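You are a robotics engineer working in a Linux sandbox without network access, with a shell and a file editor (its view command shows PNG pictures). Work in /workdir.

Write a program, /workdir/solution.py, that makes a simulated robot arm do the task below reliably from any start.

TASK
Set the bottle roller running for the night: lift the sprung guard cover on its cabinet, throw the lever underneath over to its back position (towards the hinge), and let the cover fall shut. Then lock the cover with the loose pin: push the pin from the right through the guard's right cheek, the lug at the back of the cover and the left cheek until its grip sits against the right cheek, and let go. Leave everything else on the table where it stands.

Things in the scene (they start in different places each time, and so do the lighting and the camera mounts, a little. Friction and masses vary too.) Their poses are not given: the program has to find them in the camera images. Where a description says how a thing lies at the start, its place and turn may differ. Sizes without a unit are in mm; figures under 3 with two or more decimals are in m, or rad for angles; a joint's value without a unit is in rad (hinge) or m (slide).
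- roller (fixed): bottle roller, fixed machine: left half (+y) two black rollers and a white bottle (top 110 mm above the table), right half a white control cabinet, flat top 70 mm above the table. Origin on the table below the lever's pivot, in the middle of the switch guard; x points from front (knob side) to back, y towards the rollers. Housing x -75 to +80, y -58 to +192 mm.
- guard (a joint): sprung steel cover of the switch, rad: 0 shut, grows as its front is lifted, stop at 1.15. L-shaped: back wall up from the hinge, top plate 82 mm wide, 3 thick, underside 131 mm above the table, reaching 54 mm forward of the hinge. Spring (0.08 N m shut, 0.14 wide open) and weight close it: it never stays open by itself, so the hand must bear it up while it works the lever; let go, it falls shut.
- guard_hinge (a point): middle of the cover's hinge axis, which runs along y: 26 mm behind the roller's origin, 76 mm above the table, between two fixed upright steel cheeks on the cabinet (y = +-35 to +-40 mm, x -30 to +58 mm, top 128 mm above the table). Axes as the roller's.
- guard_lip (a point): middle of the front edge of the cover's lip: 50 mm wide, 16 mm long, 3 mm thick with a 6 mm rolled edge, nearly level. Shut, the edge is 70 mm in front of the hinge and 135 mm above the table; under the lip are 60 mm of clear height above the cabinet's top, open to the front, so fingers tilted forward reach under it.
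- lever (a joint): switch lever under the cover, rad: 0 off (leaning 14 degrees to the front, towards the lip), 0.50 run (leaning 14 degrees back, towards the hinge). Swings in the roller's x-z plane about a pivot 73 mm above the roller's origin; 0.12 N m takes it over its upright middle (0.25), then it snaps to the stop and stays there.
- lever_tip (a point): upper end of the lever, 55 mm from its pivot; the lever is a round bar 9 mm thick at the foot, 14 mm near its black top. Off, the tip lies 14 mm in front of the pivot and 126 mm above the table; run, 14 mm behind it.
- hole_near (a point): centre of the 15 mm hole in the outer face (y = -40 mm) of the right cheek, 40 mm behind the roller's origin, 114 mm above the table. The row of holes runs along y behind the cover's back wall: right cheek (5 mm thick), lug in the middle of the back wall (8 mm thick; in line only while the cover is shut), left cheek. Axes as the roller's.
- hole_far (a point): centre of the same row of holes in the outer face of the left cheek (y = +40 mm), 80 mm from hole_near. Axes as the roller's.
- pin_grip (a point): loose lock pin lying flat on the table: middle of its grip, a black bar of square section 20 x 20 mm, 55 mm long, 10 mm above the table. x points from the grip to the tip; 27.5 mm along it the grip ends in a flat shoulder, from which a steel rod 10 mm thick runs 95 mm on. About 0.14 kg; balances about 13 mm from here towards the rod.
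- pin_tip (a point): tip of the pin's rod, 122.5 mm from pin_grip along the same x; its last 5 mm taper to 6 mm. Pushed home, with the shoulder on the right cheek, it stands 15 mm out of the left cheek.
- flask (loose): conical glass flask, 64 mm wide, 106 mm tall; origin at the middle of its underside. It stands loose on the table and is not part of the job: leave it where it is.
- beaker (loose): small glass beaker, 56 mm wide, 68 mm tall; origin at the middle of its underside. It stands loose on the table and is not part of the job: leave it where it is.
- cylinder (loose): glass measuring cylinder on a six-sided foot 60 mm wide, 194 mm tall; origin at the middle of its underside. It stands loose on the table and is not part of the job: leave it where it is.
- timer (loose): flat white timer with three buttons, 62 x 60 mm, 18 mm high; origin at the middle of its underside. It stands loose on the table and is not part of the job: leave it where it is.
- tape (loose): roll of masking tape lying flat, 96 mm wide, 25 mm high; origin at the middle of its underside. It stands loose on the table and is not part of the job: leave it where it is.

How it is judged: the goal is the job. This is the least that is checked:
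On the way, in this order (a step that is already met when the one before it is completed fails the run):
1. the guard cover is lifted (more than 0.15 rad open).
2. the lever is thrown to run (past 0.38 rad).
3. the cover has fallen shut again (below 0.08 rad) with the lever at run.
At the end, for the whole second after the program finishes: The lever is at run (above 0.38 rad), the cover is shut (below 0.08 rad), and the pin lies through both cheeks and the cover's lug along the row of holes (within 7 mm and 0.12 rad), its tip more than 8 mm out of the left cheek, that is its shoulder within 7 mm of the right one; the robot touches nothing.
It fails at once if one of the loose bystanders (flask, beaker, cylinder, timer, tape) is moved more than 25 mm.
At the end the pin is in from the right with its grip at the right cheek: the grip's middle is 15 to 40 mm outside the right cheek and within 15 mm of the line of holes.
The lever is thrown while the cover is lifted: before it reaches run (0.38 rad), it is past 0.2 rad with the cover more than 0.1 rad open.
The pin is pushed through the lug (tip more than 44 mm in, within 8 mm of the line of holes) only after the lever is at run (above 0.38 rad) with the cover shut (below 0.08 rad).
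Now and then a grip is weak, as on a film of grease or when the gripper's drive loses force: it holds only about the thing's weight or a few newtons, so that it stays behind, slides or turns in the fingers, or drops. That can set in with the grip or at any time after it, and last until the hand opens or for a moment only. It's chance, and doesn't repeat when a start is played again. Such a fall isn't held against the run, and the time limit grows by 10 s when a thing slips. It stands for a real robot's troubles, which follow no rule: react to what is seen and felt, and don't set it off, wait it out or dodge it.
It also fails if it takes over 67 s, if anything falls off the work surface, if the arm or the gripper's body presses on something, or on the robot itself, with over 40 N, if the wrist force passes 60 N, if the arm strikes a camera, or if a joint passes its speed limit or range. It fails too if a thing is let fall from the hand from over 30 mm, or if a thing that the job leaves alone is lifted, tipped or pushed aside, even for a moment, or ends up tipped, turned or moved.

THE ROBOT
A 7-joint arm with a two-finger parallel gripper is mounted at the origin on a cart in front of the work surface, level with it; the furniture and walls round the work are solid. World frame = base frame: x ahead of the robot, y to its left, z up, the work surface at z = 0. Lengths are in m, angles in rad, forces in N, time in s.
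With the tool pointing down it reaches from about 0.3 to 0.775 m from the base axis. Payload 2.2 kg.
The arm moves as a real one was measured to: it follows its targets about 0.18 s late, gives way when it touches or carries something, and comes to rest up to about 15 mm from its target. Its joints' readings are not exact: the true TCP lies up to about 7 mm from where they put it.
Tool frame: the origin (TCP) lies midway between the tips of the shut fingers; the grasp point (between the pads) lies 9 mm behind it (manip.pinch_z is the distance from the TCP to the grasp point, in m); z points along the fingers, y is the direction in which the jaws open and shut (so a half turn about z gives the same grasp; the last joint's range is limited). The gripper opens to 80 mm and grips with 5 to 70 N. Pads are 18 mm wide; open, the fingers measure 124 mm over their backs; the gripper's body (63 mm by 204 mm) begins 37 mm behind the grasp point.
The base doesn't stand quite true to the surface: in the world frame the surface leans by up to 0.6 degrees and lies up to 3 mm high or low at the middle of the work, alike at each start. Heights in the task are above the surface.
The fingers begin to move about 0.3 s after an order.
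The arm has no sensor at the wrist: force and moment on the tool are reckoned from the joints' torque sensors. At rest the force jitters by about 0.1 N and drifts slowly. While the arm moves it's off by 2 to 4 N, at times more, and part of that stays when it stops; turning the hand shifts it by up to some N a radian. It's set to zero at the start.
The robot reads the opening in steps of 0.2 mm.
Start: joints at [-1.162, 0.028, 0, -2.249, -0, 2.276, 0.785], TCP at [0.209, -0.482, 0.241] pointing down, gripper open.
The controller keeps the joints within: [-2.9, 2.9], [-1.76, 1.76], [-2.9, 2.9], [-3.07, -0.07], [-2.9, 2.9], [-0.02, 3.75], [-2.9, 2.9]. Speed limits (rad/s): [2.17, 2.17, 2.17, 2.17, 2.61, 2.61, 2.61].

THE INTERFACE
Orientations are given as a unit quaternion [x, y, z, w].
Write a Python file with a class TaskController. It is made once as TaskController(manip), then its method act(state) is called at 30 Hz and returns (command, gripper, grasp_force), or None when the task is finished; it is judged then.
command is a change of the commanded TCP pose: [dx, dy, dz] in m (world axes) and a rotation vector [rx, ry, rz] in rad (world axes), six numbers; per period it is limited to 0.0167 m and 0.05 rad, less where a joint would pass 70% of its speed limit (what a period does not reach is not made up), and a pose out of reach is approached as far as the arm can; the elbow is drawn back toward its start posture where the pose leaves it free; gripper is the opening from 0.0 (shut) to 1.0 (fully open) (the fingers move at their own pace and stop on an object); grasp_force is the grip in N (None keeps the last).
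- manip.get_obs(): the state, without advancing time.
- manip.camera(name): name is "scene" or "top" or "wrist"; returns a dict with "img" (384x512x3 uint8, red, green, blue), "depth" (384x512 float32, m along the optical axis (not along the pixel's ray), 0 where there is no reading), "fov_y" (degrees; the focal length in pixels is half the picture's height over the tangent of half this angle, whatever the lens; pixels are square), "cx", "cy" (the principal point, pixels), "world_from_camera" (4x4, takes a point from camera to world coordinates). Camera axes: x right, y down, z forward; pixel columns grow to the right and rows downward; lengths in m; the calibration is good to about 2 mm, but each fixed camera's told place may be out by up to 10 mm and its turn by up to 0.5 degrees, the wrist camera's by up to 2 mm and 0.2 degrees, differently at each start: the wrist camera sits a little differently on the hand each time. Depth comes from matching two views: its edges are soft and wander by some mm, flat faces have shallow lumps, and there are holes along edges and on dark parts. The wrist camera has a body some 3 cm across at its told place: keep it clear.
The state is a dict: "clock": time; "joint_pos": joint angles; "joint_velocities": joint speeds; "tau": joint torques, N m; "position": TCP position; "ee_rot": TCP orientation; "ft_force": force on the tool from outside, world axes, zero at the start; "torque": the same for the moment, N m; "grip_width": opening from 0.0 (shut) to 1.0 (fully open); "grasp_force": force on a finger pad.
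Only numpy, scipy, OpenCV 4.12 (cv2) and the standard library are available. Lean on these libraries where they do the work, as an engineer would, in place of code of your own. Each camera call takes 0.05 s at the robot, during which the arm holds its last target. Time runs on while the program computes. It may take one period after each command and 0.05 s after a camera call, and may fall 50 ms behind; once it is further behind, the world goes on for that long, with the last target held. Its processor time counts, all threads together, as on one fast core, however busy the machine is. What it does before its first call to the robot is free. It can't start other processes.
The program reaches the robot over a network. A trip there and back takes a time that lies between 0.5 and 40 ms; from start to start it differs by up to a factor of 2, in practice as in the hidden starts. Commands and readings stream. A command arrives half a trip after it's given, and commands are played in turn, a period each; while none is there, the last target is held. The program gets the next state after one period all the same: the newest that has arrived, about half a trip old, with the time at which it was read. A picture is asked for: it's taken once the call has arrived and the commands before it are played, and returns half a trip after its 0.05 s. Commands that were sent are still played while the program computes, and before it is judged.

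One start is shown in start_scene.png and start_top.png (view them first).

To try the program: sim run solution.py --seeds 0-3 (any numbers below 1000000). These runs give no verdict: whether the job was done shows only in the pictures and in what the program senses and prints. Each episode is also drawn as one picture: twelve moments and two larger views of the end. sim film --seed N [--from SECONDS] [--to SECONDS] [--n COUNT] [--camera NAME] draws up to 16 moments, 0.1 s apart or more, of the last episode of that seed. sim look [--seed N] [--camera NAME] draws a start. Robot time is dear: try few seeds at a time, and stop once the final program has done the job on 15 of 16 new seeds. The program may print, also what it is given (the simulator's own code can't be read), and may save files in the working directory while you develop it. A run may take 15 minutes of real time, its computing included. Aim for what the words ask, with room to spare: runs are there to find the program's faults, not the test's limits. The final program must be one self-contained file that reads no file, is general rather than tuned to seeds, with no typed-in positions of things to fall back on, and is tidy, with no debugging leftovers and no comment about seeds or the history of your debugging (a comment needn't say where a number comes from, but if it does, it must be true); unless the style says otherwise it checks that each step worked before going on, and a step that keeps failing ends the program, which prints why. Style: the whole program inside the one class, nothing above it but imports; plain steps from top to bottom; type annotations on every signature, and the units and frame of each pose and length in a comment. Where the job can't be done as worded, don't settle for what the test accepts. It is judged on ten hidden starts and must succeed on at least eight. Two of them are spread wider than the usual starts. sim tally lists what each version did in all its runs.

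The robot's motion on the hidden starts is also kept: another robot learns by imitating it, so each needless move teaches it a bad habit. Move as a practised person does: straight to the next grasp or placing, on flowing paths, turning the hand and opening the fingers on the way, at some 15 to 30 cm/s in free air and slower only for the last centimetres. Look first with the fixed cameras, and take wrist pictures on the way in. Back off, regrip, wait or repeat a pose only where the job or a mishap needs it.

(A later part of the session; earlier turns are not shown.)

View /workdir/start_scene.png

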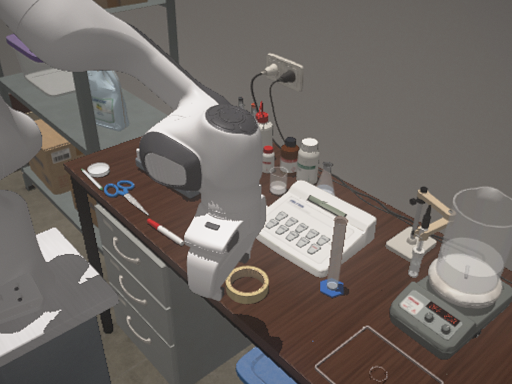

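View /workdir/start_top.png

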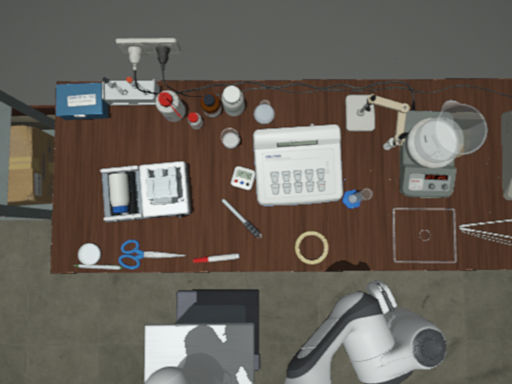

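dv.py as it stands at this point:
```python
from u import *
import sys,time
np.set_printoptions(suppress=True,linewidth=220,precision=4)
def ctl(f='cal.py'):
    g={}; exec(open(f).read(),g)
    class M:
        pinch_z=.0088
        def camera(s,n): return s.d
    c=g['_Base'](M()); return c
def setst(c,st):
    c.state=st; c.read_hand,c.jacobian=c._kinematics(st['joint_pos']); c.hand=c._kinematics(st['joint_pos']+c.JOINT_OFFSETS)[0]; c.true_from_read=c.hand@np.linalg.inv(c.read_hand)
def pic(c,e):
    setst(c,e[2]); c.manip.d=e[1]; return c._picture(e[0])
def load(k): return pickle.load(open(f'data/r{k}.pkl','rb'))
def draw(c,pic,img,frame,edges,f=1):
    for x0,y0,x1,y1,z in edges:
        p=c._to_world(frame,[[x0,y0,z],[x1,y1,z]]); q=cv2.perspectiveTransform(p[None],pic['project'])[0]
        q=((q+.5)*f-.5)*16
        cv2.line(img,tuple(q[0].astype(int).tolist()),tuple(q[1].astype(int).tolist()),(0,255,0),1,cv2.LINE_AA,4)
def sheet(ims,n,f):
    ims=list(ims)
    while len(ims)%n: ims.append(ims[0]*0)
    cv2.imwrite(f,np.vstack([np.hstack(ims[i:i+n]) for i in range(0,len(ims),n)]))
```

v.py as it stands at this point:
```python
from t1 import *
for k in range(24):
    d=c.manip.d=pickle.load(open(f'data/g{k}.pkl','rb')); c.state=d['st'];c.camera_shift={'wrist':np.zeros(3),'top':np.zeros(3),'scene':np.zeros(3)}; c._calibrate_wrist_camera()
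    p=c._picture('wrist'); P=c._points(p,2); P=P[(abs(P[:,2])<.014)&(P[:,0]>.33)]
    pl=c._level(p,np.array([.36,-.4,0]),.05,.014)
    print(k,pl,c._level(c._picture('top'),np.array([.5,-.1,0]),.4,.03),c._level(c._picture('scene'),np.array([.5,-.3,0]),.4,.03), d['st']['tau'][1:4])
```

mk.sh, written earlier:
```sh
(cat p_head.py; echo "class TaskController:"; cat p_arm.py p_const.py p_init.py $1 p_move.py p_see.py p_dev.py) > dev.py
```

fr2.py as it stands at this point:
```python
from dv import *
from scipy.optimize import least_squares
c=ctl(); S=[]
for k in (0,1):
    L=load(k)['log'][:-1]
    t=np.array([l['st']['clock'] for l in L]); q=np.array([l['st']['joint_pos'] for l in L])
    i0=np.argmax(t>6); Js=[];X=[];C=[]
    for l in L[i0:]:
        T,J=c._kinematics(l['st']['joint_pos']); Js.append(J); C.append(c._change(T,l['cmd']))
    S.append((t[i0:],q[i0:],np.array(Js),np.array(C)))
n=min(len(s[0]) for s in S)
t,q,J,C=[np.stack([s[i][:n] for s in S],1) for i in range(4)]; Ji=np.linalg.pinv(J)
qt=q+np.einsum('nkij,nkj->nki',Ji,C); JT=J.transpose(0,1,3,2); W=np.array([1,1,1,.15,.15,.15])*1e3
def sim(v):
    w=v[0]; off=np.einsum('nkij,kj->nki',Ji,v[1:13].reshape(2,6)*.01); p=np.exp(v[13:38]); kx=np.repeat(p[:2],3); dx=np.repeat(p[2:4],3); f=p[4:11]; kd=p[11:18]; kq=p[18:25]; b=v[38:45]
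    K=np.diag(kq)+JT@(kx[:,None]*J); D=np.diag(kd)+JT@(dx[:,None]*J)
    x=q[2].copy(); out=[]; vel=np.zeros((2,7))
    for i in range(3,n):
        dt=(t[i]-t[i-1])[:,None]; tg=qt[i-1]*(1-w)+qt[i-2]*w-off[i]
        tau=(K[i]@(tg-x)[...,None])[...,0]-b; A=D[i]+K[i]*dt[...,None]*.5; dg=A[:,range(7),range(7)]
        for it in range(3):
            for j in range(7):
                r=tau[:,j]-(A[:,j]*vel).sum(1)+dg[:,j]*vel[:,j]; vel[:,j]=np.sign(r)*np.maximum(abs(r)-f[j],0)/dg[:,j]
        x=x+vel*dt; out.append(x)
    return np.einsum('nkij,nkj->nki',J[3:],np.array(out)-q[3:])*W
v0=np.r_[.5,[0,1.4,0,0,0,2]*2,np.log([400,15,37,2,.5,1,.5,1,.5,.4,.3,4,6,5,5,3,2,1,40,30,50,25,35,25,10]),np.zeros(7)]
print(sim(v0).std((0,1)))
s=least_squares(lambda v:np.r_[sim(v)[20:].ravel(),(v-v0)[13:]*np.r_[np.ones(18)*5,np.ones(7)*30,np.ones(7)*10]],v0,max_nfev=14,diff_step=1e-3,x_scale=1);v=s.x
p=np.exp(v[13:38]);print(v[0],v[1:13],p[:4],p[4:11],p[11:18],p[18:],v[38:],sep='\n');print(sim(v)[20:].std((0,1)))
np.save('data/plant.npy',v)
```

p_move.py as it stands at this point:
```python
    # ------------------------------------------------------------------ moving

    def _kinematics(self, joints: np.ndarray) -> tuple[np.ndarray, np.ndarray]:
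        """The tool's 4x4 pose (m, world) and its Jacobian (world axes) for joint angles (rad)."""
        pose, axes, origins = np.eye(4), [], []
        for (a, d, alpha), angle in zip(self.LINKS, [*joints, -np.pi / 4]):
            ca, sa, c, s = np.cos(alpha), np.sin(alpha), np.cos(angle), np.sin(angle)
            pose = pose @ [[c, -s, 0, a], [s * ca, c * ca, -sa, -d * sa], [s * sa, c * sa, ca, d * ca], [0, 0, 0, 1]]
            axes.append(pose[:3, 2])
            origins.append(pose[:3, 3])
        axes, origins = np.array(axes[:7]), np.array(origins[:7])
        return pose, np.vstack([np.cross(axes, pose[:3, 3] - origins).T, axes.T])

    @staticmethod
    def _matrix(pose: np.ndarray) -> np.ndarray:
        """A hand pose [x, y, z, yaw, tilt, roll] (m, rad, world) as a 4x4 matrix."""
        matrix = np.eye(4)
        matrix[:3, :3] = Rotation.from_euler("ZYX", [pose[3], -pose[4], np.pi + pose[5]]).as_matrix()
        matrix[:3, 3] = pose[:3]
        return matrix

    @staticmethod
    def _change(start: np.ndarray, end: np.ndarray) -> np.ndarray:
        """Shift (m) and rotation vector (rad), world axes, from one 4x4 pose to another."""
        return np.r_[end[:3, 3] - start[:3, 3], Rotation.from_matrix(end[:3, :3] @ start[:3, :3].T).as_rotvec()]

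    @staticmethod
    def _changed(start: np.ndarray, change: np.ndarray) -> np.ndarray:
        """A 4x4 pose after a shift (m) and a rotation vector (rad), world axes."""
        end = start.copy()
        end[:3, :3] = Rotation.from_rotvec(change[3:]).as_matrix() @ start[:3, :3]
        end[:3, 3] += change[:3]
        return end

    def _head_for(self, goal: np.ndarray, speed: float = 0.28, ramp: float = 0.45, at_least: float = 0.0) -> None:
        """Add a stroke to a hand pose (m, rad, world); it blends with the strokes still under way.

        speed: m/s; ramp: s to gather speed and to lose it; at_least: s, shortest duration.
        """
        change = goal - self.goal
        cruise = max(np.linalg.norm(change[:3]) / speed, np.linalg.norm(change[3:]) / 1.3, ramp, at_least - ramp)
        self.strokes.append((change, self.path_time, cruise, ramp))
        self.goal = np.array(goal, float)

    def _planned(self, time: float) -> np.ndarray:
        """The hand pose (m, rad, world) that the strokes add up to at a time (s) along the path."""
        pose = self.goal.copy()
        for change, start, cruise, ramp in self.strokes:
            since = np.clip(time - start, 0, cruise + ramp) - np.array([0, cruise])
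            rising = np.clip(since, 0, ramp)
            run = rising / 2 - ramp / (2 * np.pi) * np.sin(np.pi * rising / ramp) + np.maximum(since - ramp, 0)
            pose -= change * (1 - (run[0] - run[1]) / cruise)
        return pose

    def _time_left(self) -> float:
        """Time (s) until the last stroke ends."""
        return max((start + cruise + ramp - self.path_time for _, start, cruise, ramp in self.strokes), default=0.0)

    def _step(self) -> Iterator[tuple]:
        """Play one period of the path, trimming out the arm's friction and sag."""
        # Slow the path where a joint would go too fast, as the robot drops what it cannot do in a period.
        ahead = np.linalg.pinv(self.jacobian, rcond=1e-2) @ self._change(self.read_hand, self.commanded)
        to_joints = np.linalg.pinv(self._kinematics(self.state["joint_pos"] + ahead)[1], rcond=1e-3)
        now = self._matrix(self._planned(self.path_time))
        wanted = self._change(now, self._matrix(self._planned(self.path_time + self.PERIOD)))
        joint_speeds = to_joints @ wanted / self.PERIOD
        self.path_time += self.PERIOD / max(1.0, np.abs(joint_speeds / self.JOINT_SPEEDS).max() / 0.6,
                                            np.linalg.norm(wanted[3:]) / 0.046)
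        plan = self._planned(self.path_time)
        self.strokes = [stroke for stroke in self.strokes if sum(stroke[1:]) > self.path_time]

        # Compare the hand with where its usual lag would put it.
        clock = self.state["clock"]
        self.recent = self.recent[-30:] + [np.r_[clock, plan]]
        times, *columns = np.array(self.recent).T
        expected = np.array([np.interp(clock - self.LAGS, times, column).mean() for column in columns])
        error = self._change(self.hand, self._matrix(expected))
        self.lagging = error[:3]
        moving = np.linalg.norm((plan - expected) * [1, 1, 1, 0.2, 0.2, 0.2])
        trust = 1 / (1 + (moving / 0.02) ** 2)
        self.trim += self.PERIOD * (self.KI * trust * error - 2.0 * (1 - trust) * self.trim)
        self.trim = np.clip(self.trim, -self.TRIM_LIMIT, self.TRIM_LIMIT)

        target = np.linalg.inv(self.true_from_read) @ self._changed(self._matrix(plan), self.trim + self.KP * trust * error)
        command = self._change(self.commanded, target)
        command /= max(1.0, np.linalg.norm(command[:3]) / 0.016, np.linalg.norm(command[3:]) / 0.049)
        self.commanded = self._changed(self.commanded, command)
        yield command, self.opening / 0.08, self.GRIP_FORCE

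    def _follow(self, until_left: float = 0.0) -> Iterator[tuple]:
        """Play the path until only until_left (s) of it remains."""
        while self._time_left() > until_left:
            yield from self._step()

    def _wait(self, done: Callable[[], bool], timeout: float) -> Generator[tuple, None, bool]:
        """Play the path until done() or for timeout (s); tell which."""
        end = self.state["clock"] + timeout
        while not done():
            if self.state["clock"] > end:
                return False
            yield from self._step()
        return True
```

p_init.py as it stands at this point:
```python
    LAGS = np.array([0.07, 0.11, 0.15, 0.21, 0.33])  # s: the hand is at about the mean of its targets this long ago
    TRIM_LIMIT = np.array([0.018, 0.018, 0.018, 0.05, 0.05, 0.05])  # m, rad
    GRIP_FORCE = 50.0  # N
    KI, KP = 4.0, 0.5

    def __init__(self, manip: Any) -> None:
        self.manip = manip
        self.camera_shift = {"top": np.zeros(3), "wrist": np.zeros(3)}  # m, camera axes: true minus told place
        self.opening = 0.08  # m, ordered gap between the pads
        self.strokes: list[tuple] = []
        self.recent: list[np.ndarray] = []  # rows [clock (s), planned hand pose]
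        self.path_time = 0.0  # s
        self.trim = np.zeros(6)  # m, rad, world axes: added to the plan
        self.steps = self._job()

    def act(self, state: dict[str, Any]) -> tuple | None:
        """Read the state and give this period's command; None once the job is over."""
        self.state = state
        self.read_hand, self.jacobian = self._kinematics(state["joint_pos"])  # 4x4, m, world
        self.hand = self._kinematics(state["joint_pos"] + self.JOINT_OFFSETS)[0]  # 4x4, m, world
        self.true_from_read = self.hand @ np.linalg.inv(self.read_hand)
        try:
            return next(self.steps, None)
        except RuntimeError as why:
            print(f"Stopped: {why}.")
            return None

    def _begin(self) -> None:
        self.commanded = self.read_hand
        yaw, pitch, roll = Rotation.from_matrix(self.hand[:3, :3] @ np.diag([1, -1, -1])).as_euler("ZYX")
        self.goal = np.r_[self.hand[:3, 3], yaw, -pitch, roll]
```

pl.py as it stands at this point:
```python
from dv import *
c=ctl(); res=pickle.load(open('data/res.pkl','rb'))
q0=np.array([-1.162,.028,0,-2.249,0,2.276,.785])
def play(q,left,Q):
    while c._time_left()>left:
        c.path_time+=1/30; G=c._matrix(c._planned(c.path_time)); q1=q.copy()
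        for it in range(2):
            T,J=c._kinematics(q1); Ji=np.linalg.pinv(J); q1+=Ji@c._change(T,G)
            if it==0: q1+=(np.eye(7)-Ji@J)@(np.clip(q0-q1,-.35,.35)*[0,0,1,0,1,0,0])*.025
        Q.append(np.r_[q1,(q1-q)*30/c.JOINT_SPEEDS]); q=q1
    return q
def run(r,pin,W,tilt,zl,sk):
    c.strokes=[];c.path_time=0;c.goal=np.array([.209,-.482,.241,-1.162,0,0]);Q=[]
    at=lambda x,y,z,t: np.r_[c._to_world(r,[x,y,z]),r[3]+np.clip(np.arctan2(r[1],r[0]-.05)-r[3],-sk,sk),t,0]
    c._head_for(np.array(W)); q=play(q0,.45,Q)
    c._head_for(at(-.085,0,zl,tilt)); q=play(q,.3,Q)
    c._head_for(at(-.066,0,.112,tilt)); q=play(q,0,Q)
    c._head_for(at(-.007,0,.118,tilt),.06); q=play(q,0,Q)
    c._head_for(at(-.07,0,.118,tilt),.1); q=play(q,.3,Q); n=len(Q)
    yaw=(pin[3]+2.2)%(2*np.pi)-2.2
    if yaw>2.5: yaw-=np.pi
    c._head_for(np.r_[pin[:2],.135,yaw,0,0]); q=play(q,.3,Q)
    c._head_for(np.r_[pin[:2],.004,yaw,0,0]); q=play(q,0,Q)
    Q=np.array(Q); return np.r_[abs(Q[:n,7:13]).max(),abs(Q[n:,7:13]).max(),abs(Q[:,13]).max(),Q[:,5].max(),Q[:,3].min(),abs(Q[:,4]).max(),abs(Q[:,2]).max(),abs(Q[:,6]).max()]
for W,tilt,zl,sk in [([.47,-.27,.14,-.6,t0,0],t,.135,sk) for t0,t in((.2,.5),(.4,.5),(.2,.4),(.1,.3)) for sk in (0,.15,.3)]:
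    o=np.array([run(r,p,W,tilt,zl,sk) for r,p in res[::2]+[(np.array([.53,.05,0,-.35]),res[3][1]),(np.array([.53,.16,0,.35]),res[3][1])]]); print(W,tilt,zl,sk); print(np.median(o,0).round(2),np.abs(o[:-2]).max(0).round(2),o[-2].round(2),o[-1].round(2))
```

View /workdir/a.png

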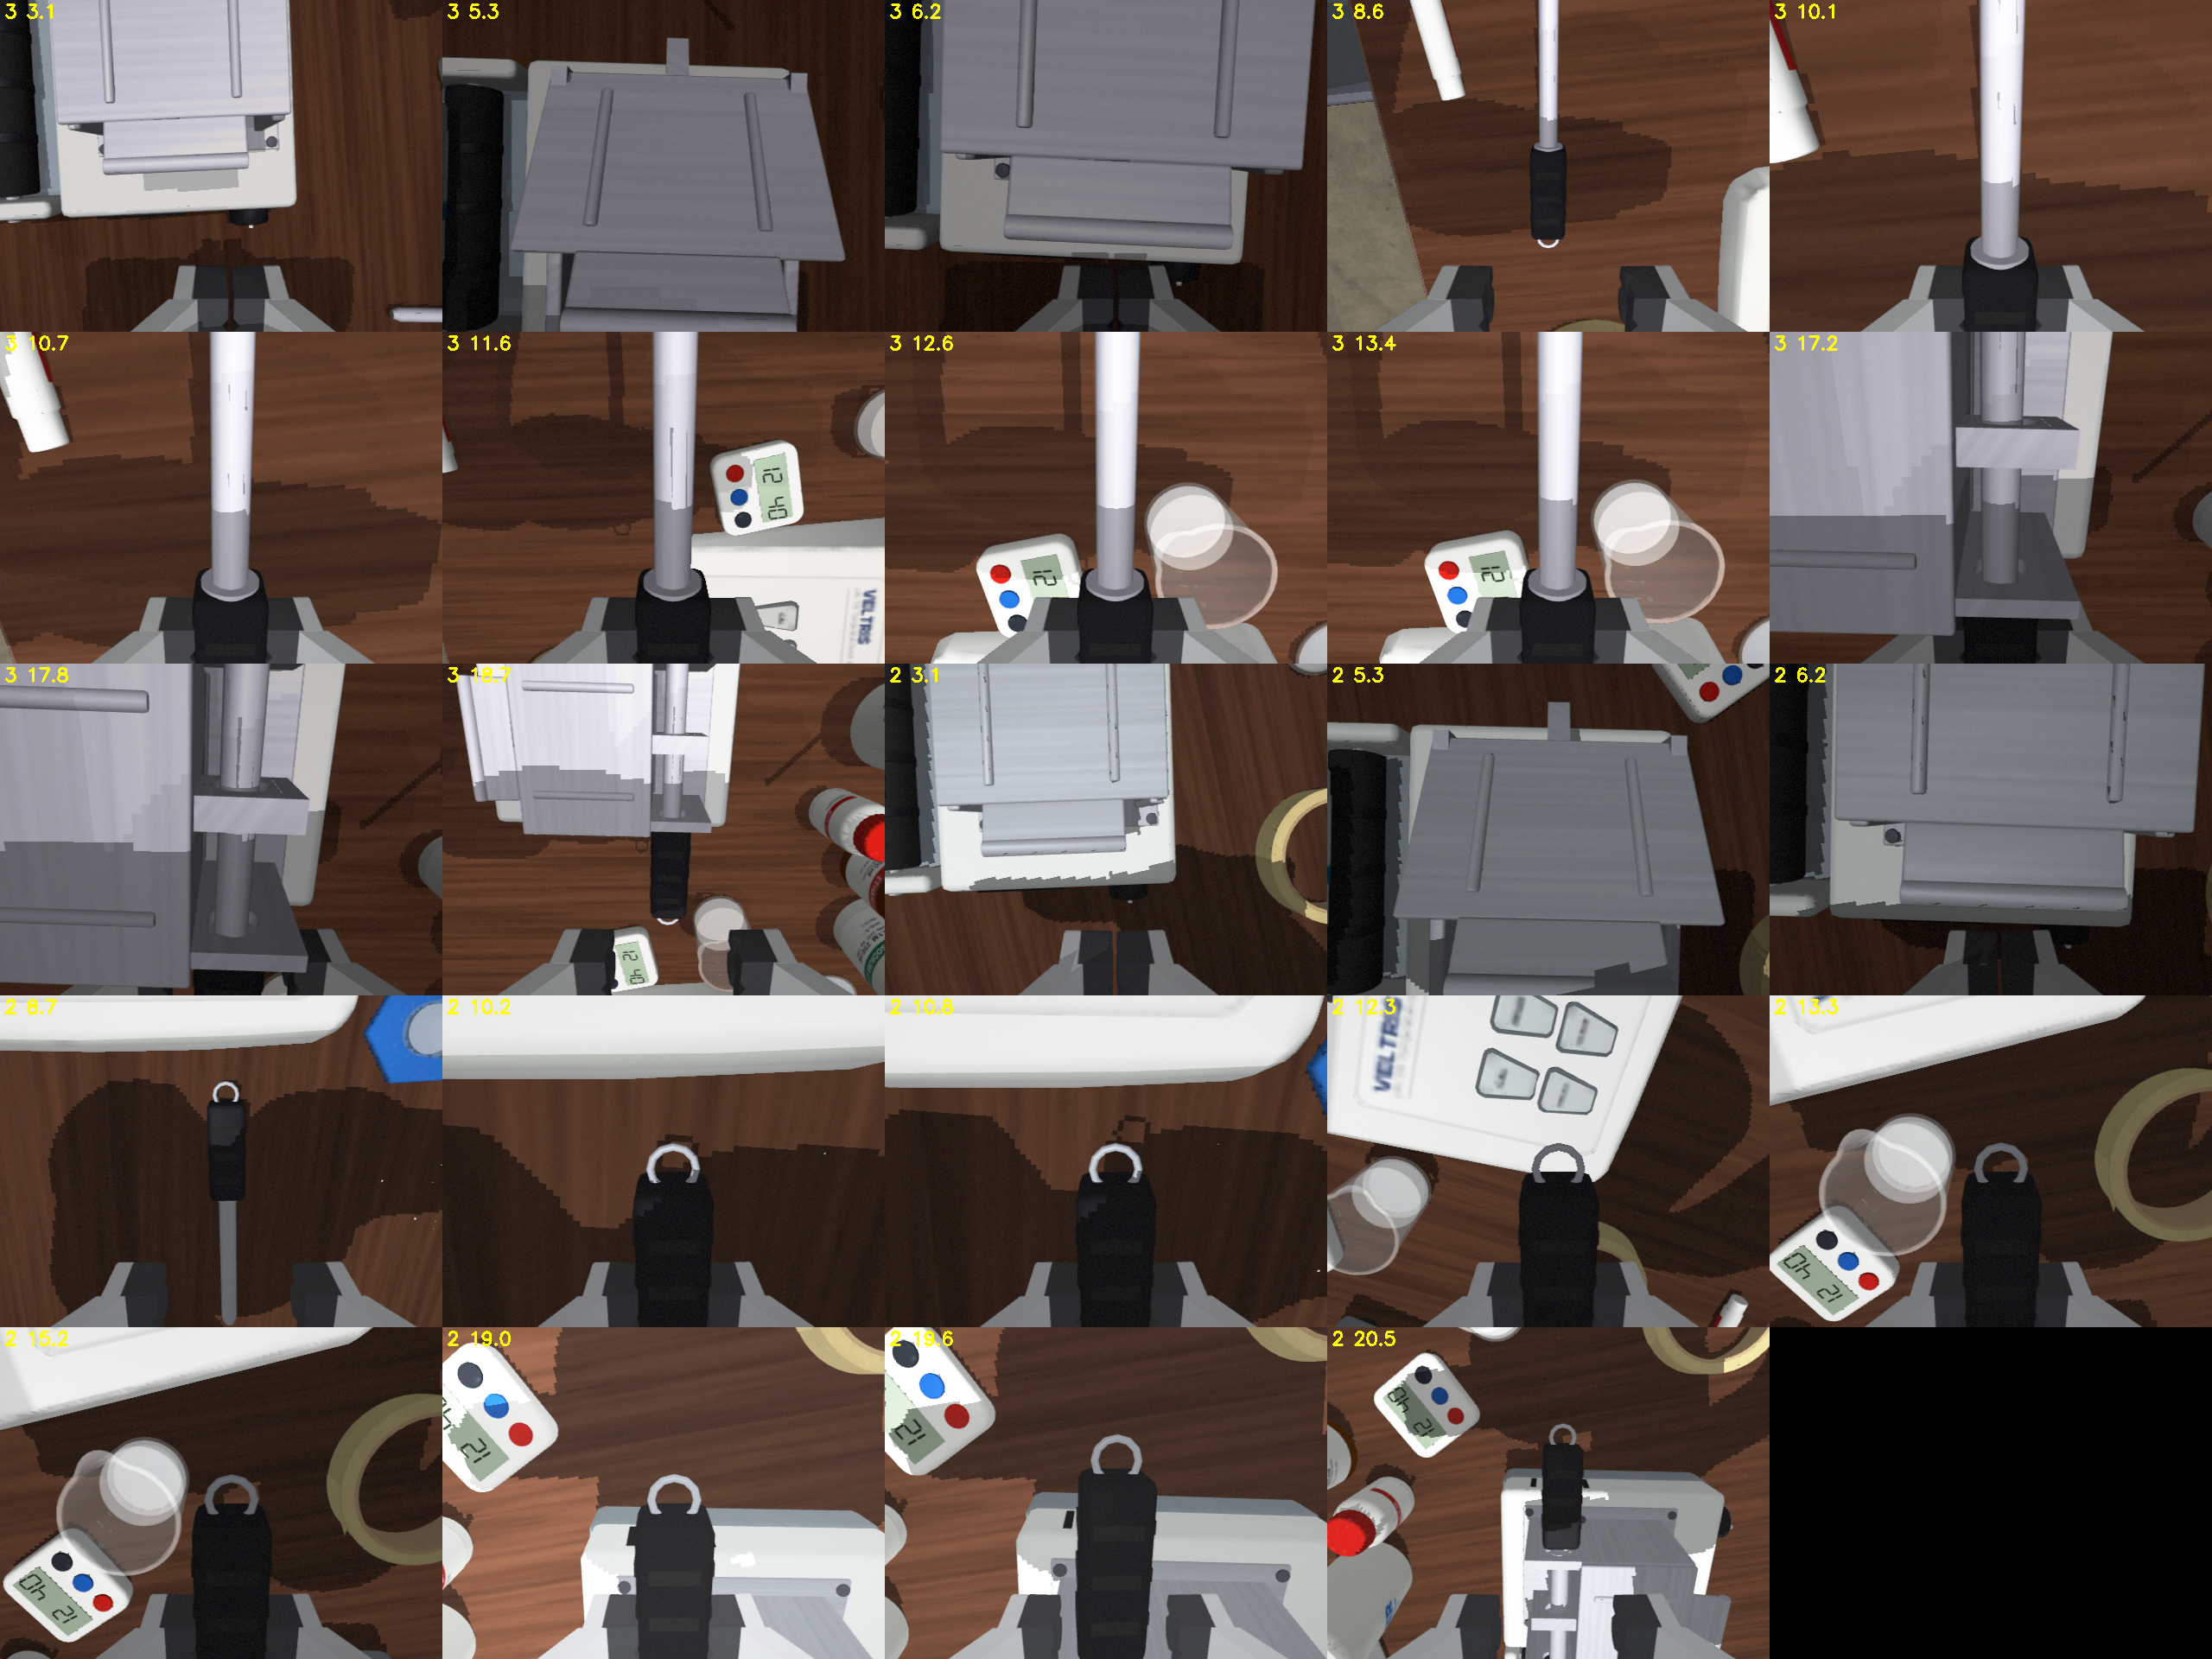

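```bash
cd /workdir; cat > plant.py <<'E'
from dv import *
LK=[(4.970684,(0.003875,0.002081,-0.04762),(0.70337,0.70661,0.009117)),(0.646926,(-0.003141,-0.02872,0.003495),(0.007962,0.02811,0.025995)),(3.228604,(0.027518,0.039252,-0.066502),(0.037242,0.036155,0.01083)),(3.587895,(-0.05317,0.104419,0.027454),(0.025853,0.019552,0.028323)),(1.225946,(-0.011953,0.041065,-0.038437),(0.035549,0.029474,0.008627)),(1.666555,(0.060149,-0.014117,-0.010517),(0.001964,0.004354,0.005433)),(1.55,(0.005,-0.002,0.105),(0.018,0.016,0.0075))]
def mass(q):
    T=np.eye(4);Z=[];O=[];M=np.zeros((7,7))
    for i,((a,d,al),t) in enumerate(zip(DH,q)):
        ca,sa,c,s=np.cos(al),np.sin(al),np.cos(t),np.sin(t)
        T=T@np.array([[c,-s,0,a],[s*ca,c*ca,-sa,-d*sa],[s*sa,c*sa,ca,d*ca],[0,0,0,1]]);Z.append(T[:3,2]);O.append(T[:3,3])
        m,cm,I=LK[i]; p=T[:3,:3]@cm+T[:3,3]; Jv=np.cross(Z,p-np.array(O)).T; Jw=np.array(Z).T
        M[:i+1,:i+1]+=m*Jv.T@Jv+Jw.T@T[:3,:3]@np.diag(I)@T[:3,:3].T@Jw
    return M
def unpack(v):
    p=np.exp(v[...,1:33]); return dict(delay=v[...,0]*.1,kx=np.repeat(p[...,:2],3,-1),dx=np.repeat(p[...,2:4],3,-1),f=p[...,4:11],kd=p[...,11:18],kq=p[...,18:25],arm=p[...,25:32],b=v[...,33:40],ms=np.exp(v[...,40]))
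V0=np.r_[.3,np.log([400,15,37,2,.5,1,.5,1,.5,.4,.3,4,6,5,5,3,2,1,40,30,50,25,35,25,10]+[.1]*7),np.zeros(8)]
def mats(P,J,M):
    JT=np.swapaxes(J,-1,-2); I=np.eye(7)
    return P['kq'][...,None]*I+JT@(P['kx'][...,None]*J),P['kd'][...,None]*I+JT@(P['dx'][...,None]*J),M*P['ms'][...,None,None]+P['arm'][...,None]*I
def step(P,K,D,M,x,vel,tg,dt,ext=0):
    A=M/dt+D+K*dt*.5; tau=(K@(tg-x)[...,None]+M@vel[...,None]/dt)[...,0]-P['b']+ext; dg=A[...,range(7),range(7)]; vel=vel.copy()
    for it in range(4):
        for j in range(7):
            r=tau[...,j]-(A[...,j,:]*vel).sum(-1)+dg[...,j]*vel[...,j]; vel[...,j]=np.sign(r)*np.maximum(abs(r)-P['f'][...,j],0)/dg[...,j]
    return x+vel*dt,vel
E
cat > fit.py <<'E'
from plant import *
from scipy.optimize import least_squares
from scipy.interpolate import interp1d
c=ctl('dev.py'); segs=[]; dt=1/60; N=110
for k,spans in eval(sys.argv[1]):
    L=load(k)['log'][:-1]
    t=np.array([l['st']['clock'] for l in L]); q=np.array([l['st']['joint_pos'] for l in L]); qd=np.array([l['st']['joint_velocities'] for l in L])
    qt=[];x=q[0].copy();q0=q[0]
    for i,l in enumerate(L):
        x=q[min(i+5,len(L)-1)].copy()
        for it in range(3):
            T,J=c._kinematics(x); x+=np.linalg.pinv(J)@c._change(T,l['cmd'])
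        qt.append(x)
    ti=np.r_[t[1:]-1/30,t[-1]]; tt=np.c_[ti+1e-4,ti+1/30-1e-3].ravel(); qq=np.stack([np.vstack([qt[:1],qt[:-1]]),qt],1).reshape(-1,7)
    F=interp1d(np.maximum.accumulate(tt)+np.arange(len(tt))*1e-9,qq,axis=0,bounds_error=False,fill_value=(qq[0],qq[-1])); Q=interp1d(t,q,axis=0); QD=interp1d(t,qd,axis=0)
    for a,b in spans:
        for s in np.arange(a,b-N*dt,.9):
            ts=s+np.arange(N+1)*dt; qs=Q(ts); segs.append((ts,F,qs,QD(s),np.array([c._kinematics(x)[1] for x in qs]),np.array([mass(x) for x in qs]),float(k>=2 and 10.4<s<17)))
Qs=np.stack([s[2] for s in segs],1);Js=np.stack([s[4] for s in segs],1);Ms=np.stack([s[5] for s in segs],1); W=np.array([1,1,1,.15,.15,.15])*1e3; ld=np.array([s[6] for s in segs]); print(len(segs))
def sim(V):
    P=unpack(V[:,None]); TG=np.stack([s[1](s[0][:,None]+dt/2-P['delay'][:,0]) for s in segs],2)
    x=np.tile(Qs[0],(len(V),1,1)); vel=np.tile(np.array([s[3] for s in segs]),(len(V),1,1)); out=[]
    for i in range(N):
        if i%2==0: K,D,M=mats(P,Js[i],Ms[i])
        x,vel=step(P,K,D,M,x,vel,TG[i],dt,-1.4*ld[:,None]*Js[i][:,2])
        if i%4==3: out.append((Js[i]@(x-Qs[i+1])[...,None])[...,0]*W)
    return np.stack(out,1)
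pw=np.r_[1,np.ones(32)*2,np.ones(7)*3,10]
F=lambda V:np.c_[sim(V).reshape(len(V),-1),(V-V0)*pw]
def jac(v):
    r=F(np.vstack([v,v+np.eye(len(v))*.01])); return ((r[1:]-r[0])/.01).T
print(sim(V0[None]).std((0,1,2)))
s=least_squares(lambda v:F(v[None])[0],V0,jac,max_nfev=20,loss='soft_l1');
for a,b in unpack(s.x).items(): print(a,b)
print(sim(s.x[None]).std((0,1,2))); np.save('data/plant.npy',s.x)
E
time OMP_NUM_THREADS=1 python3 fit.py "[(3,[(.3,4.3),(6.2,9.5),(10.4,15.4)]),(2,[(.3,4.3),(6.2,9.6),(10.5,17)])]"
```

```text
20
[5.056  7.8217 3.0892 0.9955 1.2655 4.4487]
delay 0.06937027680535716
kx [375.347  375.347  375.347   21.5369  21.5369  21.5369]
dx [31.0775 31.0775 31.0775  2.79    2.79    2.79  ]
f [0.8569 1.3082 1.7432 1.5496 1.2698 0.9705 0.9432]
kd [13.2404 10.3636 21.9098  5.572   5.1717  6.5958  3.379 ]
kq [107.2488  50.8426 187.3148  23.4921  44.6771  54.441   21.7184]
arm [0.0708 0.225  0.1645 0.1318 0.1196 0.2346 0.0943]
b [-0.6804 -0.6604  0.0269  0.1006  0.2378  0.2364 -0.3663]
ms 1.1460035860379796
[0.8057 0.7582 0.6822 0.2545 0.3288 0.3302]

real	0m7.470s
user	0m7.265s
sys	0m0.172s
```

```bash
cd /workdir; python3 - <<'E'
s=open('p_move.py').read()
a=s.index('    def _step(');b=s.index('    def _follow(')
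s=s[:a]+'''    def _step(self) -> Iterator[tuple]:
        """Play one period of the path, making up for the arm's friction and sag."""
        # Slow the path where a joint would go too fast, as the robot drops what it cannot do in a period.
        ahead = np.linalg.pinv(self.jacobian, rcond=1e-2) @ self._change(self.read_hand, self.commanded)
        jacobian = self._kinematics(self.state["joint_pos"] + ahead)[1]
        to_joints = np.linalg.pinv(jacobian, rcond=1e-3)
        wanted = self._change(*(self._matrix(self._planned(self.path_time + t)) for t in (0, self.PERIOD)))
        joint_speeds = to_joints @ wanted / self.PERIOD
        self.path_time += self.PERIOD / max(1.0, np.abs(joint_speeds / self.JOINT_SPEEDS).max() / 0.6,
                                            np.linalg.norm(wanted[3:]) / 0.046)
        plan = self._planned(self.path_time)
        self.strokes = [stroke for stroke in self.strokes if sum(stroke[1:]) > self.path_time]

        # Compare the hand with where its usual lag would put it; the comparison is good at low speed.
        clock = self.state["clock"]
        self.recent = self.recent[-30:] + [np.r_[clock, plan]]
        times, *columns = np.array(self.recent).T
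        expected = np.array([np.interp(clock - self.LAG - self.SPREAD * np.array([-1, 0, 1]), times, column).mean() for column in columns])
        error = self._change(self.hand, self._matrix(expected))
        self.lagging = error[:3]
        trust = 1 / (1 + (np.linalg.norm((plan - expected) * [1, 1, 1, 0.2, 0.2, 0.2]) / self.GATE) ** 2)
        self.trim += self.PERIOD * (self.KI * trust * error - self.LEAK * (1 - trust) * self.trim)
        self.trim = np.clip(self.trim, -self.TRIM_LIMIT, self.TRIM_LIMIT)

        # Lean on each joint, the way it should turn, by as much as its friction takes.
        turning = joint_speeds + self.KE * trust * to_joints @ error
        self.leaning += self.RATE * np.clip(turning / self.V0, -1, 1) - self.RATE * np.minimum(np.abs(turning) / self.V0, 1) * self.leaning
        stiffness = np.diag(self.JOINT_STIFFNESS) + jacobian.T @ (self.HAND_STIFFNESS[:, None] * jacobian)
        lean = self.FF * jacobian @ np.linalg.solve(stiffness, self.JOINT_FRICTION * self.leaning)

        target = self._changed(self._matrix(plan), lean + self.trim + self.KP * trust * error)
        command = self._change(self.commanded, np.linalg.inv(self.true_from_read) @ target)
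        command /= max(1.0, np.linalg.norm(command[:3]) / 0.016, np.linalg.norm(command[3:]) / 0.049)
        self.commanded = self._changed(self.commanded, command)
        yield command, self.opening / 0.08, self.GRIP_FORCE

'''+s[b:]
open('p_move.py','w').write(s)
s=open('p_init.py').read()
s=s.replace("    KI, KP = 4.0, 0.5\n","""    KI, KP, KE, FF, RATE, V0, GATE, LEAK, LAG, SPREAD = 4.0, 0.5, 0, 0, .3, .03, .02, 2, .17, .1
    JOINT_STIFFNESS = np.array([107, 51, 187, 23, 45, 54, 22])  # N m/rad
    HAND_STIFFNESS = np.array([375, 375, 375, 21, 21, 21])  # N/m, N m/rad
    JOINT_FRICTION = np.array([0.86, 1.3, 1.7, 1.55, 1.27, 0.97, 0.94])  # N m
""").replace("        self.steps =","        self.leaning = np.zeros(7)\n        self.steps =")
open('p_init.py','w').write(s)
E
sh mk.sh p_job1.py; cat > tune.py <<'E'
from plant import *
from multiprocessing import Pool
g={}; exec(open('dev.py').read(),g); Base=g['_Base']
res=pickle.load(open('data/res.pkl','rb')); q0=np.array([-1.162,.028,0,-2.249,0,2.276,.785]); VP=np.load('data/plant.npy')
class C(Base):
    def _job(s):
        s._begin(); r=s.roller; pin=s.pin; s.ph=0
        s._head_for(np.array([.47,-.26,.16,-.6,.1,0])); yield from s._follow(.45)
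        s._head_for(s._at_guard(-.08,0,.145)); yield from s._follow(.15)
        s._head_for(s._at_guard(-.060,0,.107),.1,.35); yield from s._follow(.15); s.ph=1
        s._head_for(s._at_guard(-.037,0,.120),.05,.3); yield from s._follow(.3)
        s._head_for(s._at_guard(-.008,0,.120),.05,.3); yield from s._follow(); yield from s._wait(lambda:0,.2)
        s._head_for(s._at_guard(-.07,0,.122),.1,.35); yield from s._follow(); s.ph=0
        yaw=(pin[3]+2.2)%(2*np.pi)-2.2; s.side=1
        if yaw>2.6: yaw-=np.pi; s.side=-1
        gr=lambda h: np.r_[pin[:2],h,yaw,0,0]
        s._head_for(gr(.125)); yield from s._follow(.3)
        s._head_for(gr(.04),.2); yield from s._follow(.4)
        s._head_for(gr(.0035),.08,.35); yield from s._follow(.1); s.ph=2; yield from s._wait(lambda:0,.7); s.ph=0; s.load=1
        s.tip=np.array([.112*s.side,0,-.007]); s.pitch=0
        s._head_for(gr(.15)); yield from s._follow(.45)
        s._head_for(s._insertion(-.04)+[0,0,.03,0,0,0]); yield from s._follow(.45)
        s._head_for(s._insertion(-.015),.1); yield from s._follow(); yield from s._wait(lambda:0,.3); s.ph=3
        s._head_for(s._insertion(.012),.035,.3); yield from s._follow(.3); s.ph=4
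        s._head_for(s._insertion(.096),.08,.3); yield from s._follow()
def run(a,show=False):
    par,k=a; rng=np.random.default_rng(k); v=VP.copy(); v[1:]+=rng.normal(0,.1,40); P=unpack(v); lagn=[3,4,5][k%3]
    c=C(None); c.roller,c.pin=res[k]; c.load=0; vars(c).update(par); x=q0.copy(); vel=np.zeros(7); qt=q0.copy(); buf=[qt]*lagn; t=0; E={i:[] for i in range(5)}; jerk=[]; last=0
    while 1:
        o=c.act(dict(clock=t,joint_pos=x.copy()))
        if o is None: break
        T,J=c._kinematics(qt); Ji=np.linalg.pinv(J); G=c._changed(T,o[0]); q1=qt+Ji@o[0]+(np.eye(7)-Ji@J)@(np.clip(q0-qt,-.35,.35)*[0,0,1,0,1,0,0])*.025; q1+=Ji@c._change(c._kinematics(q1)[0],G)
        buf+=[qt*.75+q1*.25,qt*.25+q1*.75]; qt=q1; K,D,M=mats(P,c.jacobian,mass(x))
        for i in range(2): x,vel=step(P,K,D,M,x,vel,buf.pop(0),1/60,-1.4*c.load*c.jacobian[2])
        t+=1/30; rc=np.array(c.recent); ex=np.array([np.interp(t-1/30-.18,rc[:,0],col) for col in rc[:,1:].T]); e=c._change(c._matrix(ex),c.hand)
        if c.ph in(3,4): e=np.r_[c._tip()[[0,2]],e[3:]*.05]
        else: e=e*[1,1,1,.05,.05,.05] if c.ph!=1 else e*[.4,1,1,.05,.05,.05]
        E[c.ph].append(np.linalg.norm(e)*1e3); jerk.append(np.linalg.norm((o[0]-last)*[1,1,1,.2,.2,.2])*1e3); last=o[0]
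        if show and len(jerk)%3==0: print('%.1f'%t,c.ph,(e*1e3).round(1))
    return [np.sqrt(np.mean(np.square(E[i]))) for i in range(5)]+[np.sqrt(np.mean(np.square(jerk)))]
names='KI KP KE FF RATE V0 GATE LEAK LAG SPREAD'.split(); ks=[0,1,6,13]; wt=np.array([.25,1,1,1.5,1,1.5])
if __name__=='__main__':
  with Pool(4) as p:
    ev=lambda v:np.mean(p.map(run,[(dict(zip(names,v)),k) for k in ks]),0)
    for v in ([4,.5,0,0,.3,.03,.02,2,.17,.1],[2,0,0,0,.3,.03,.02,2,.17,.1],[2,0,0,1,.3,.03,.02,2,.17,.05],[2,.3,3,.9,.3,.03,.03,2,.18,.05]): r=ev(v); print(v,r,r@wt)
    best=np.array(v);br=r;rng=np.random.default_rng(0);t0=time.time()
    while time.time()-t0<420:
        v=best*np.exp(rng.normal(0,1,10)*np.array([.3,.4,.5,.08,.3,.4,.4,.5,.06,.4])*(rng.random(10)<.4)); v[4]=min(v[4],1); r=ev(v)
        if r@wt<br@wt: best,br=v,r; print(v,r,r@wt,flush=True)
E
OMP_NUM_THREADS=1 python3 tune.py
```

```text
[4, 0.5, 0, 0, 0.3, 0.03, 0.02, 2, 0.17, 0.1] [8.9731 4.2305 1.8227 2.8302 2.1743 0.47  ] 15.421137291166321
[2, 0, 0, 0, 0.3, 0.03, 0.02, 2, 0.17, 0.1] [10.3177  5.292   2.5399  2.4264  2.9711  0.4382] 17.6793493570667
[2, 0, 0, 1, 0.3, 0.03, 0.02, 2, 0.17, 0.05] [6.1127 3.742  3.7145 4.7904 2.7096 0.6346] 19.8316800869094
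[2, 0.3, 3, 0.9, 0.3, 0.03, 0.03, 2, 0.18, 0.05] [6.0274 3.0198 2.0443 1.1948 1.4134 0.6249] 10.713928880363545
[2.     0.5497 3.     0.958  0.3248 0.0265 0.03   2.     0.2005 0.0846] [5.7443 2.4532 1.4363 1.149  1.4414 0.6807] 9.511459385836542
[2.     0.3138 3.     1.037  0.3248 0.0265 0.03   1.0544 0.2005 0.1085] [5.5618 2.4592 1.0797 1.1718 1.456  0.7365] 9.247769883166578
[2.     0.3138 2.7084 1.037  0.3248 0.0244 0.03   1.0544 0.2005 0.1891] [5.2204 2.1723 1.1122 1.1059 1.2008 0.8301] 8.694292618330946
[2.     0.3138 2.7084 0.9918 0.3248 0.0276 0.03   1.0544 0.2005 0.1891] [5.3558 2.2383 1.1192 1.0235 1.1776 0.7755] 8.572508105437944
[2.     0.5492 2.7084 1.0003 0.3248 0.0318 0.03   1.0544 0.2005 0.1891] [5.0491 1.9665 1.2076 0.911  1.1344 0.763 ] 8.081808077028601
[2.     0.6148 2.7084 1.0003 0.3248 0.0361 0.03   1.1506 0.2005 0.1891] [4.9886 1.9136 1.2604 0.907  1.1384 0.7417] 8.032548354038303
[2.     0.9017 2.7084 1.0003 0.3248 0.0329 0.03   1.7423 0.2005 0.1891] [4.7644 1.7604 1.2606 0.9705 1.1544 0.77  ] 7.9774123195370565
[2.     0.9017 2.7084 1.072  0.3248 0.0329 0.0323 0.852  0.1962 0.1891] [4.2773 1.7106 1.1221 1.0703 1.0434 0.8211] 7.782468276122132
[1.6954 0.9017 2.3744 1.072  0.2747 0.0329 0.0323 0.852  0.1962 0.1891] [4.3534 1.685  1.1274 1.0587 1.1698 0.7301] 7.75372465076981
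[2.0901 0.9017 2.3744 1.072  0.2648 0.0329 0.0323 0.5962 0.2008 0.1891] [4.4897 1.707  1.2497 1.0143 1.0503 0.7243] 7.73731280014732
[2.0901 0.816  2.3744 1.1555 0.2648 0.0329 0.0323 0.2139 0.2008 0.1891] [4.3868 1.7186 1.1454 0.875  1.2518 0.7512] 7.651798615147492
[2.0901 0.816  2.3744 1.1555 0.2581 0.0329 0.0323 0.9456 0.2008 0.1891] [4.4113 1.6917 1.153  0.9356 1.1505 0.7404] 7.611999129518241
[2.0901 0.816  2.3744 1.1555 0.2581 0.0329 0.0323 1.5283 0.195  0.1891] [4.2566 1.6861 1.1354 0.8654 1.2723 0.7414] 7.56815445361971
```

```bash
cd /workdir; cat > v.py <<'E'
from dv import *
c=ctl('dev.py'); ims=[]
for k in (3,2):
    d=load(k); c.camera_shift=d['vars']['camera_shift']; print(d['vars']['tip'])
    for e in d['pics'][6:13]:
        p=pic(c,e); mount=np.linalg.inv(load(k)['log'][0]['hand'])@pic(c,d['pics'][1])['pose']; p=pic(c,e); H=p['pose']@np.linalg.inv(mount)
        Q=(c._points(p,1)-H[:3,3])@H[:3,:3]*1e3; x,y,z=Q.T
        row=[]
        for a in (10,15,20,25,30,35,40,45,50,60,70):
            m=(abs(y)<(1.5 if k==3 else 4))&(abs(x-a-2.5)<2.5)&(z>-40)&(z<25); row.append(np.median(z[m]) if m.sum()>10 else np.nan)
        print('%.1f'%e[2]['clock'],np.round(row,2))
        im=np.zeros((200,500,3),np.uint8); m=(abs(y)<2)&(z<15)
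        for a,b in zip(x[m],z[m]): cv2.circle(im,(int(a*5+50),int(b*5+130)),0,(255,255,255))
        ims.append(im)
sheet(ims,4,'a.png')
res=pickle.load(open('data/res.pkl','rb')); acc=[]
for k in range(24):
    g=pickle.load(open(f'data/g{k}.pkl','rb')); p=pic(c,('top',g['top'],g['st'])); P=c._points(p,1); tb=c._level(p,np.array([.5,-.1,0]),.4,.03); 
    m=(abs(P[:,0]-.52)<.1)&(abs(P[:,1]+.46)<.07); top=P[m][P[m,2].argmax()]; print((top-[0,0,tb[2]]).round(3),end=' ')
    Q=c._to_frame(res[k][0],P)-[0,0,tb[2]]; acc.append(Q[(abs(Q[:,0])<.12)&(abs(Q[:,1]-.06)<.16)])
Q=np.vstack(acc); from scipy.stats import binned_statistic_2d as B
print(); print(np.nan_to_num(B(Q[:,0],Q[:,1],Q[:,2],'median',[np.arange(-.1,.101,.01),np.arange(-.08,.221,.01)])[0]*1e3).astype(int))
E
python3 v.py
```

View /workdir/a.png

```text
[ 0.1118  0.     -0.0099]
10.1 [-19.83 -17.64 -14.62 -14.69 -14.58 -14.65 -14.66 -14.73 -14.77 -14.72 -14.74]
10.7 [-19.9  -17.17 -14.74 -14.63 -14.59 -14.64 -14.66 -14.82 -14.75 -14.76 -14.77]
11.6 [-19.82 -17.64 -14.67 -14.61 -14.61 -14.55 -14.62 -14.62 -14.66 -14.67 -14.63]
12.6 [-19.77 -17.44 -14.67 -14.53 -14.59 -14.54 -14.46 -14.6  -14.62 -14.62 -14.66]
13.4 [-19.7  -17.51 -14.61 -14.63 -14.53 -14.58 -14.51 -14.63 -14.62 -14.64 -14.59]
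17.2 [-19.98 -24.47 -20.17 -14.55 -14.59 -14.58 -14.55 -14.65 -22.92 -15.31 -14.68]
17.8 [-19.89 -11.12 -11.2  -11.51 -11.9  -12.2  -12.72 -21.38 -20.47 -13.38 -13.74]
[-0.1133  0.     -0.0076]
10.2 [-18.46 -18.29 -18.65 -18.38 -18.32  -8.83   0.68   1.15   1.63   0.95 -24.59]
10.8 [-18.43 -18.27 -18.58 -18.3  -18.26 -12.7   -1.36  -8.83    nan   8.09   4.37]
12.3 [-18.32 -18.21 -18.62 -18.33 -18.25 -13.63  -3.31  -8.84    nan    nan    nan]
13.3 [-18.36 -18.26 -18.67 -18.42 -18.22 -13.83  -0.62  -8.67    nan    nan    nan]
15.2 [-18.48 -18.25 -18.69 -18.33 -18.29 -12.95  -1.98  -8.72    nan    nan    nan]
19.0 [-18.38 -18.24 -18.6  -18.31 -18.21 -13.78  -0.61  -8.68    nan    nan    nan]
19.6 [-14.49 -14.42 -14.02 -13.45 -13.49 -12.88 -12.32  -9.57   1.03    nan    nan]
[ 0.533 -0.482  0.171] [ 0.511 -0.499  0.172] [ 0.548 -0.479  0.168] [ 0.494 -0.462  0.168] [ 0.481 -0.46   0.168] [ 0.563 -0.478  0.175] [ 0.531 -0.505  0.179] [ 0.492 -0.472  0.169] [ 0.496 -0.48   0.167] [ 0.539 -0.465  0.165] [ 0.508 -0.494  0.17 ] [ 0.492 -0.509  0.172] [ 0.512 -0.489  0.167] [ 0.517 -0.477  0.171] [ 0.534 -0.522  0.172] [ 0.556 -0.514  0.172] [ 0.5   -0.498  0.173] [ 0.487 -0.492  0.169] [ 0.518 -0.502  0.173] [ 0.573 -0.479  0.171] [ 0.558 -0.509  0.177] [ 0.527 -0.458  0.166] [ 0.516 -0.472  0.166] [ 0.502 -0.506  0.173] 
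[[  0   0   0   0   0   0   0   0   0   0   0   0   0   0   0   0   0   1   0   0   1   0   0   0   0   0   0   0   0   0]
 [  0   0   0   2   6  12   7   4   1   1   1   1   2   2   2   2   2   3   3   3   2   2   1   1   2   2   2   1   1   0]
 [  0   1  10  41  60  61  52  39  34  40  42  45  45  42  36  32  34  37  40  41  39  42  38  38  41  39  28  15   5   1]
 [  0   2  42  68  68  69  68  68  68  68  69  69  68  68  66  58  57  62  64  61  58  58  62  64  62  58  50  30  12   2]
 [  0   2  48  69  69  70  71  71  71  71  71  71  70  70  68  57  46  54  63  69  78  82  78  71  60  48  40  27  10   2]
 [  0   2  51  70  70  72  91 114 114 114  97  82  73  70  67  56  44  51  64  85  99 101  95  79  63  47  37  26   9   2]
 [  0   2  50  71  76  81 128 134 133 133 128 108  81  72  68  56  43  52  67  92 103 104  98  82  63  46  37  27   9   3]
 [  0   2  50  74 110 128 134 134 133 134 132 127 108  79  69  55  43  52  72  99 106 107 102  86  65  47  38  25   9   1]
 [  0   2  50  76 125 135 135 134 134 134 134 131 115  86  69  54  42  51  74 101 107 108 102  90  67  48  38  24   8   2]
 [  0   2  50  75 126 135 135 134 134 134 134 131 114  86  69  55  42  51  73 101 107 108 103  88  66  47  36  24   7   2]
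 [  0   1  49  75 125 134 134 134 134 134 135 132 116  88  68  55  43  54  74 101 107 108 103  88  66  46  37  24   8   1]
 [  0   1  49  76 125 133 133 133 134 133 134 132 117  86  70  56  43  54  75 101 107 107 103  88  67  47  36  23   7   1]
 [  0   1  45  75 115 124 124 128 127 126 126 126 113  87  70  56  42  54  77 101 107 108 102  88  65  47  36  23   7   1]
 [  0   2  42  74 106 100  90 103 113 101  92 108 109  83  69  55  43  53  75 101 107 108 103  89  67  48  37  25   8   1]
 [  0   1  42  74 102  90  76  79 106  92  78  92 108  83  69  56  43  51  72  94 103 105 101  89  68  48  37  26   9   2]
 [  1   2  42  72  94  89  74  74  87  85  75  80 100  84  70  57  43  50  65  71  78  84  84  80  65  49  38  24   9   2]
 [  1   2  40  68  75  77  71  69  70  71  69  71  77  76  69  58  53  58  64  63  62  63  67  68  64  57  45  27  10   2]
 [  1   1  15  52  59  56  56  55  53  53  54  56  55  57  57  52  54  57  59  56  54  54  54  56  56  55  47  29  12   3]
 [  1   1   5  14  21  22  21  22  22  20  20  16  20  22  22  21  19  20  24  23  22  22  20  21  22  23  21  19  11   3]
 [  1   1   1   2   4   3   4   4   3   3   3   3   3   4   4   5   5   4   5   5   5   5   4   4   5   5   4   4   3   1]]
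```

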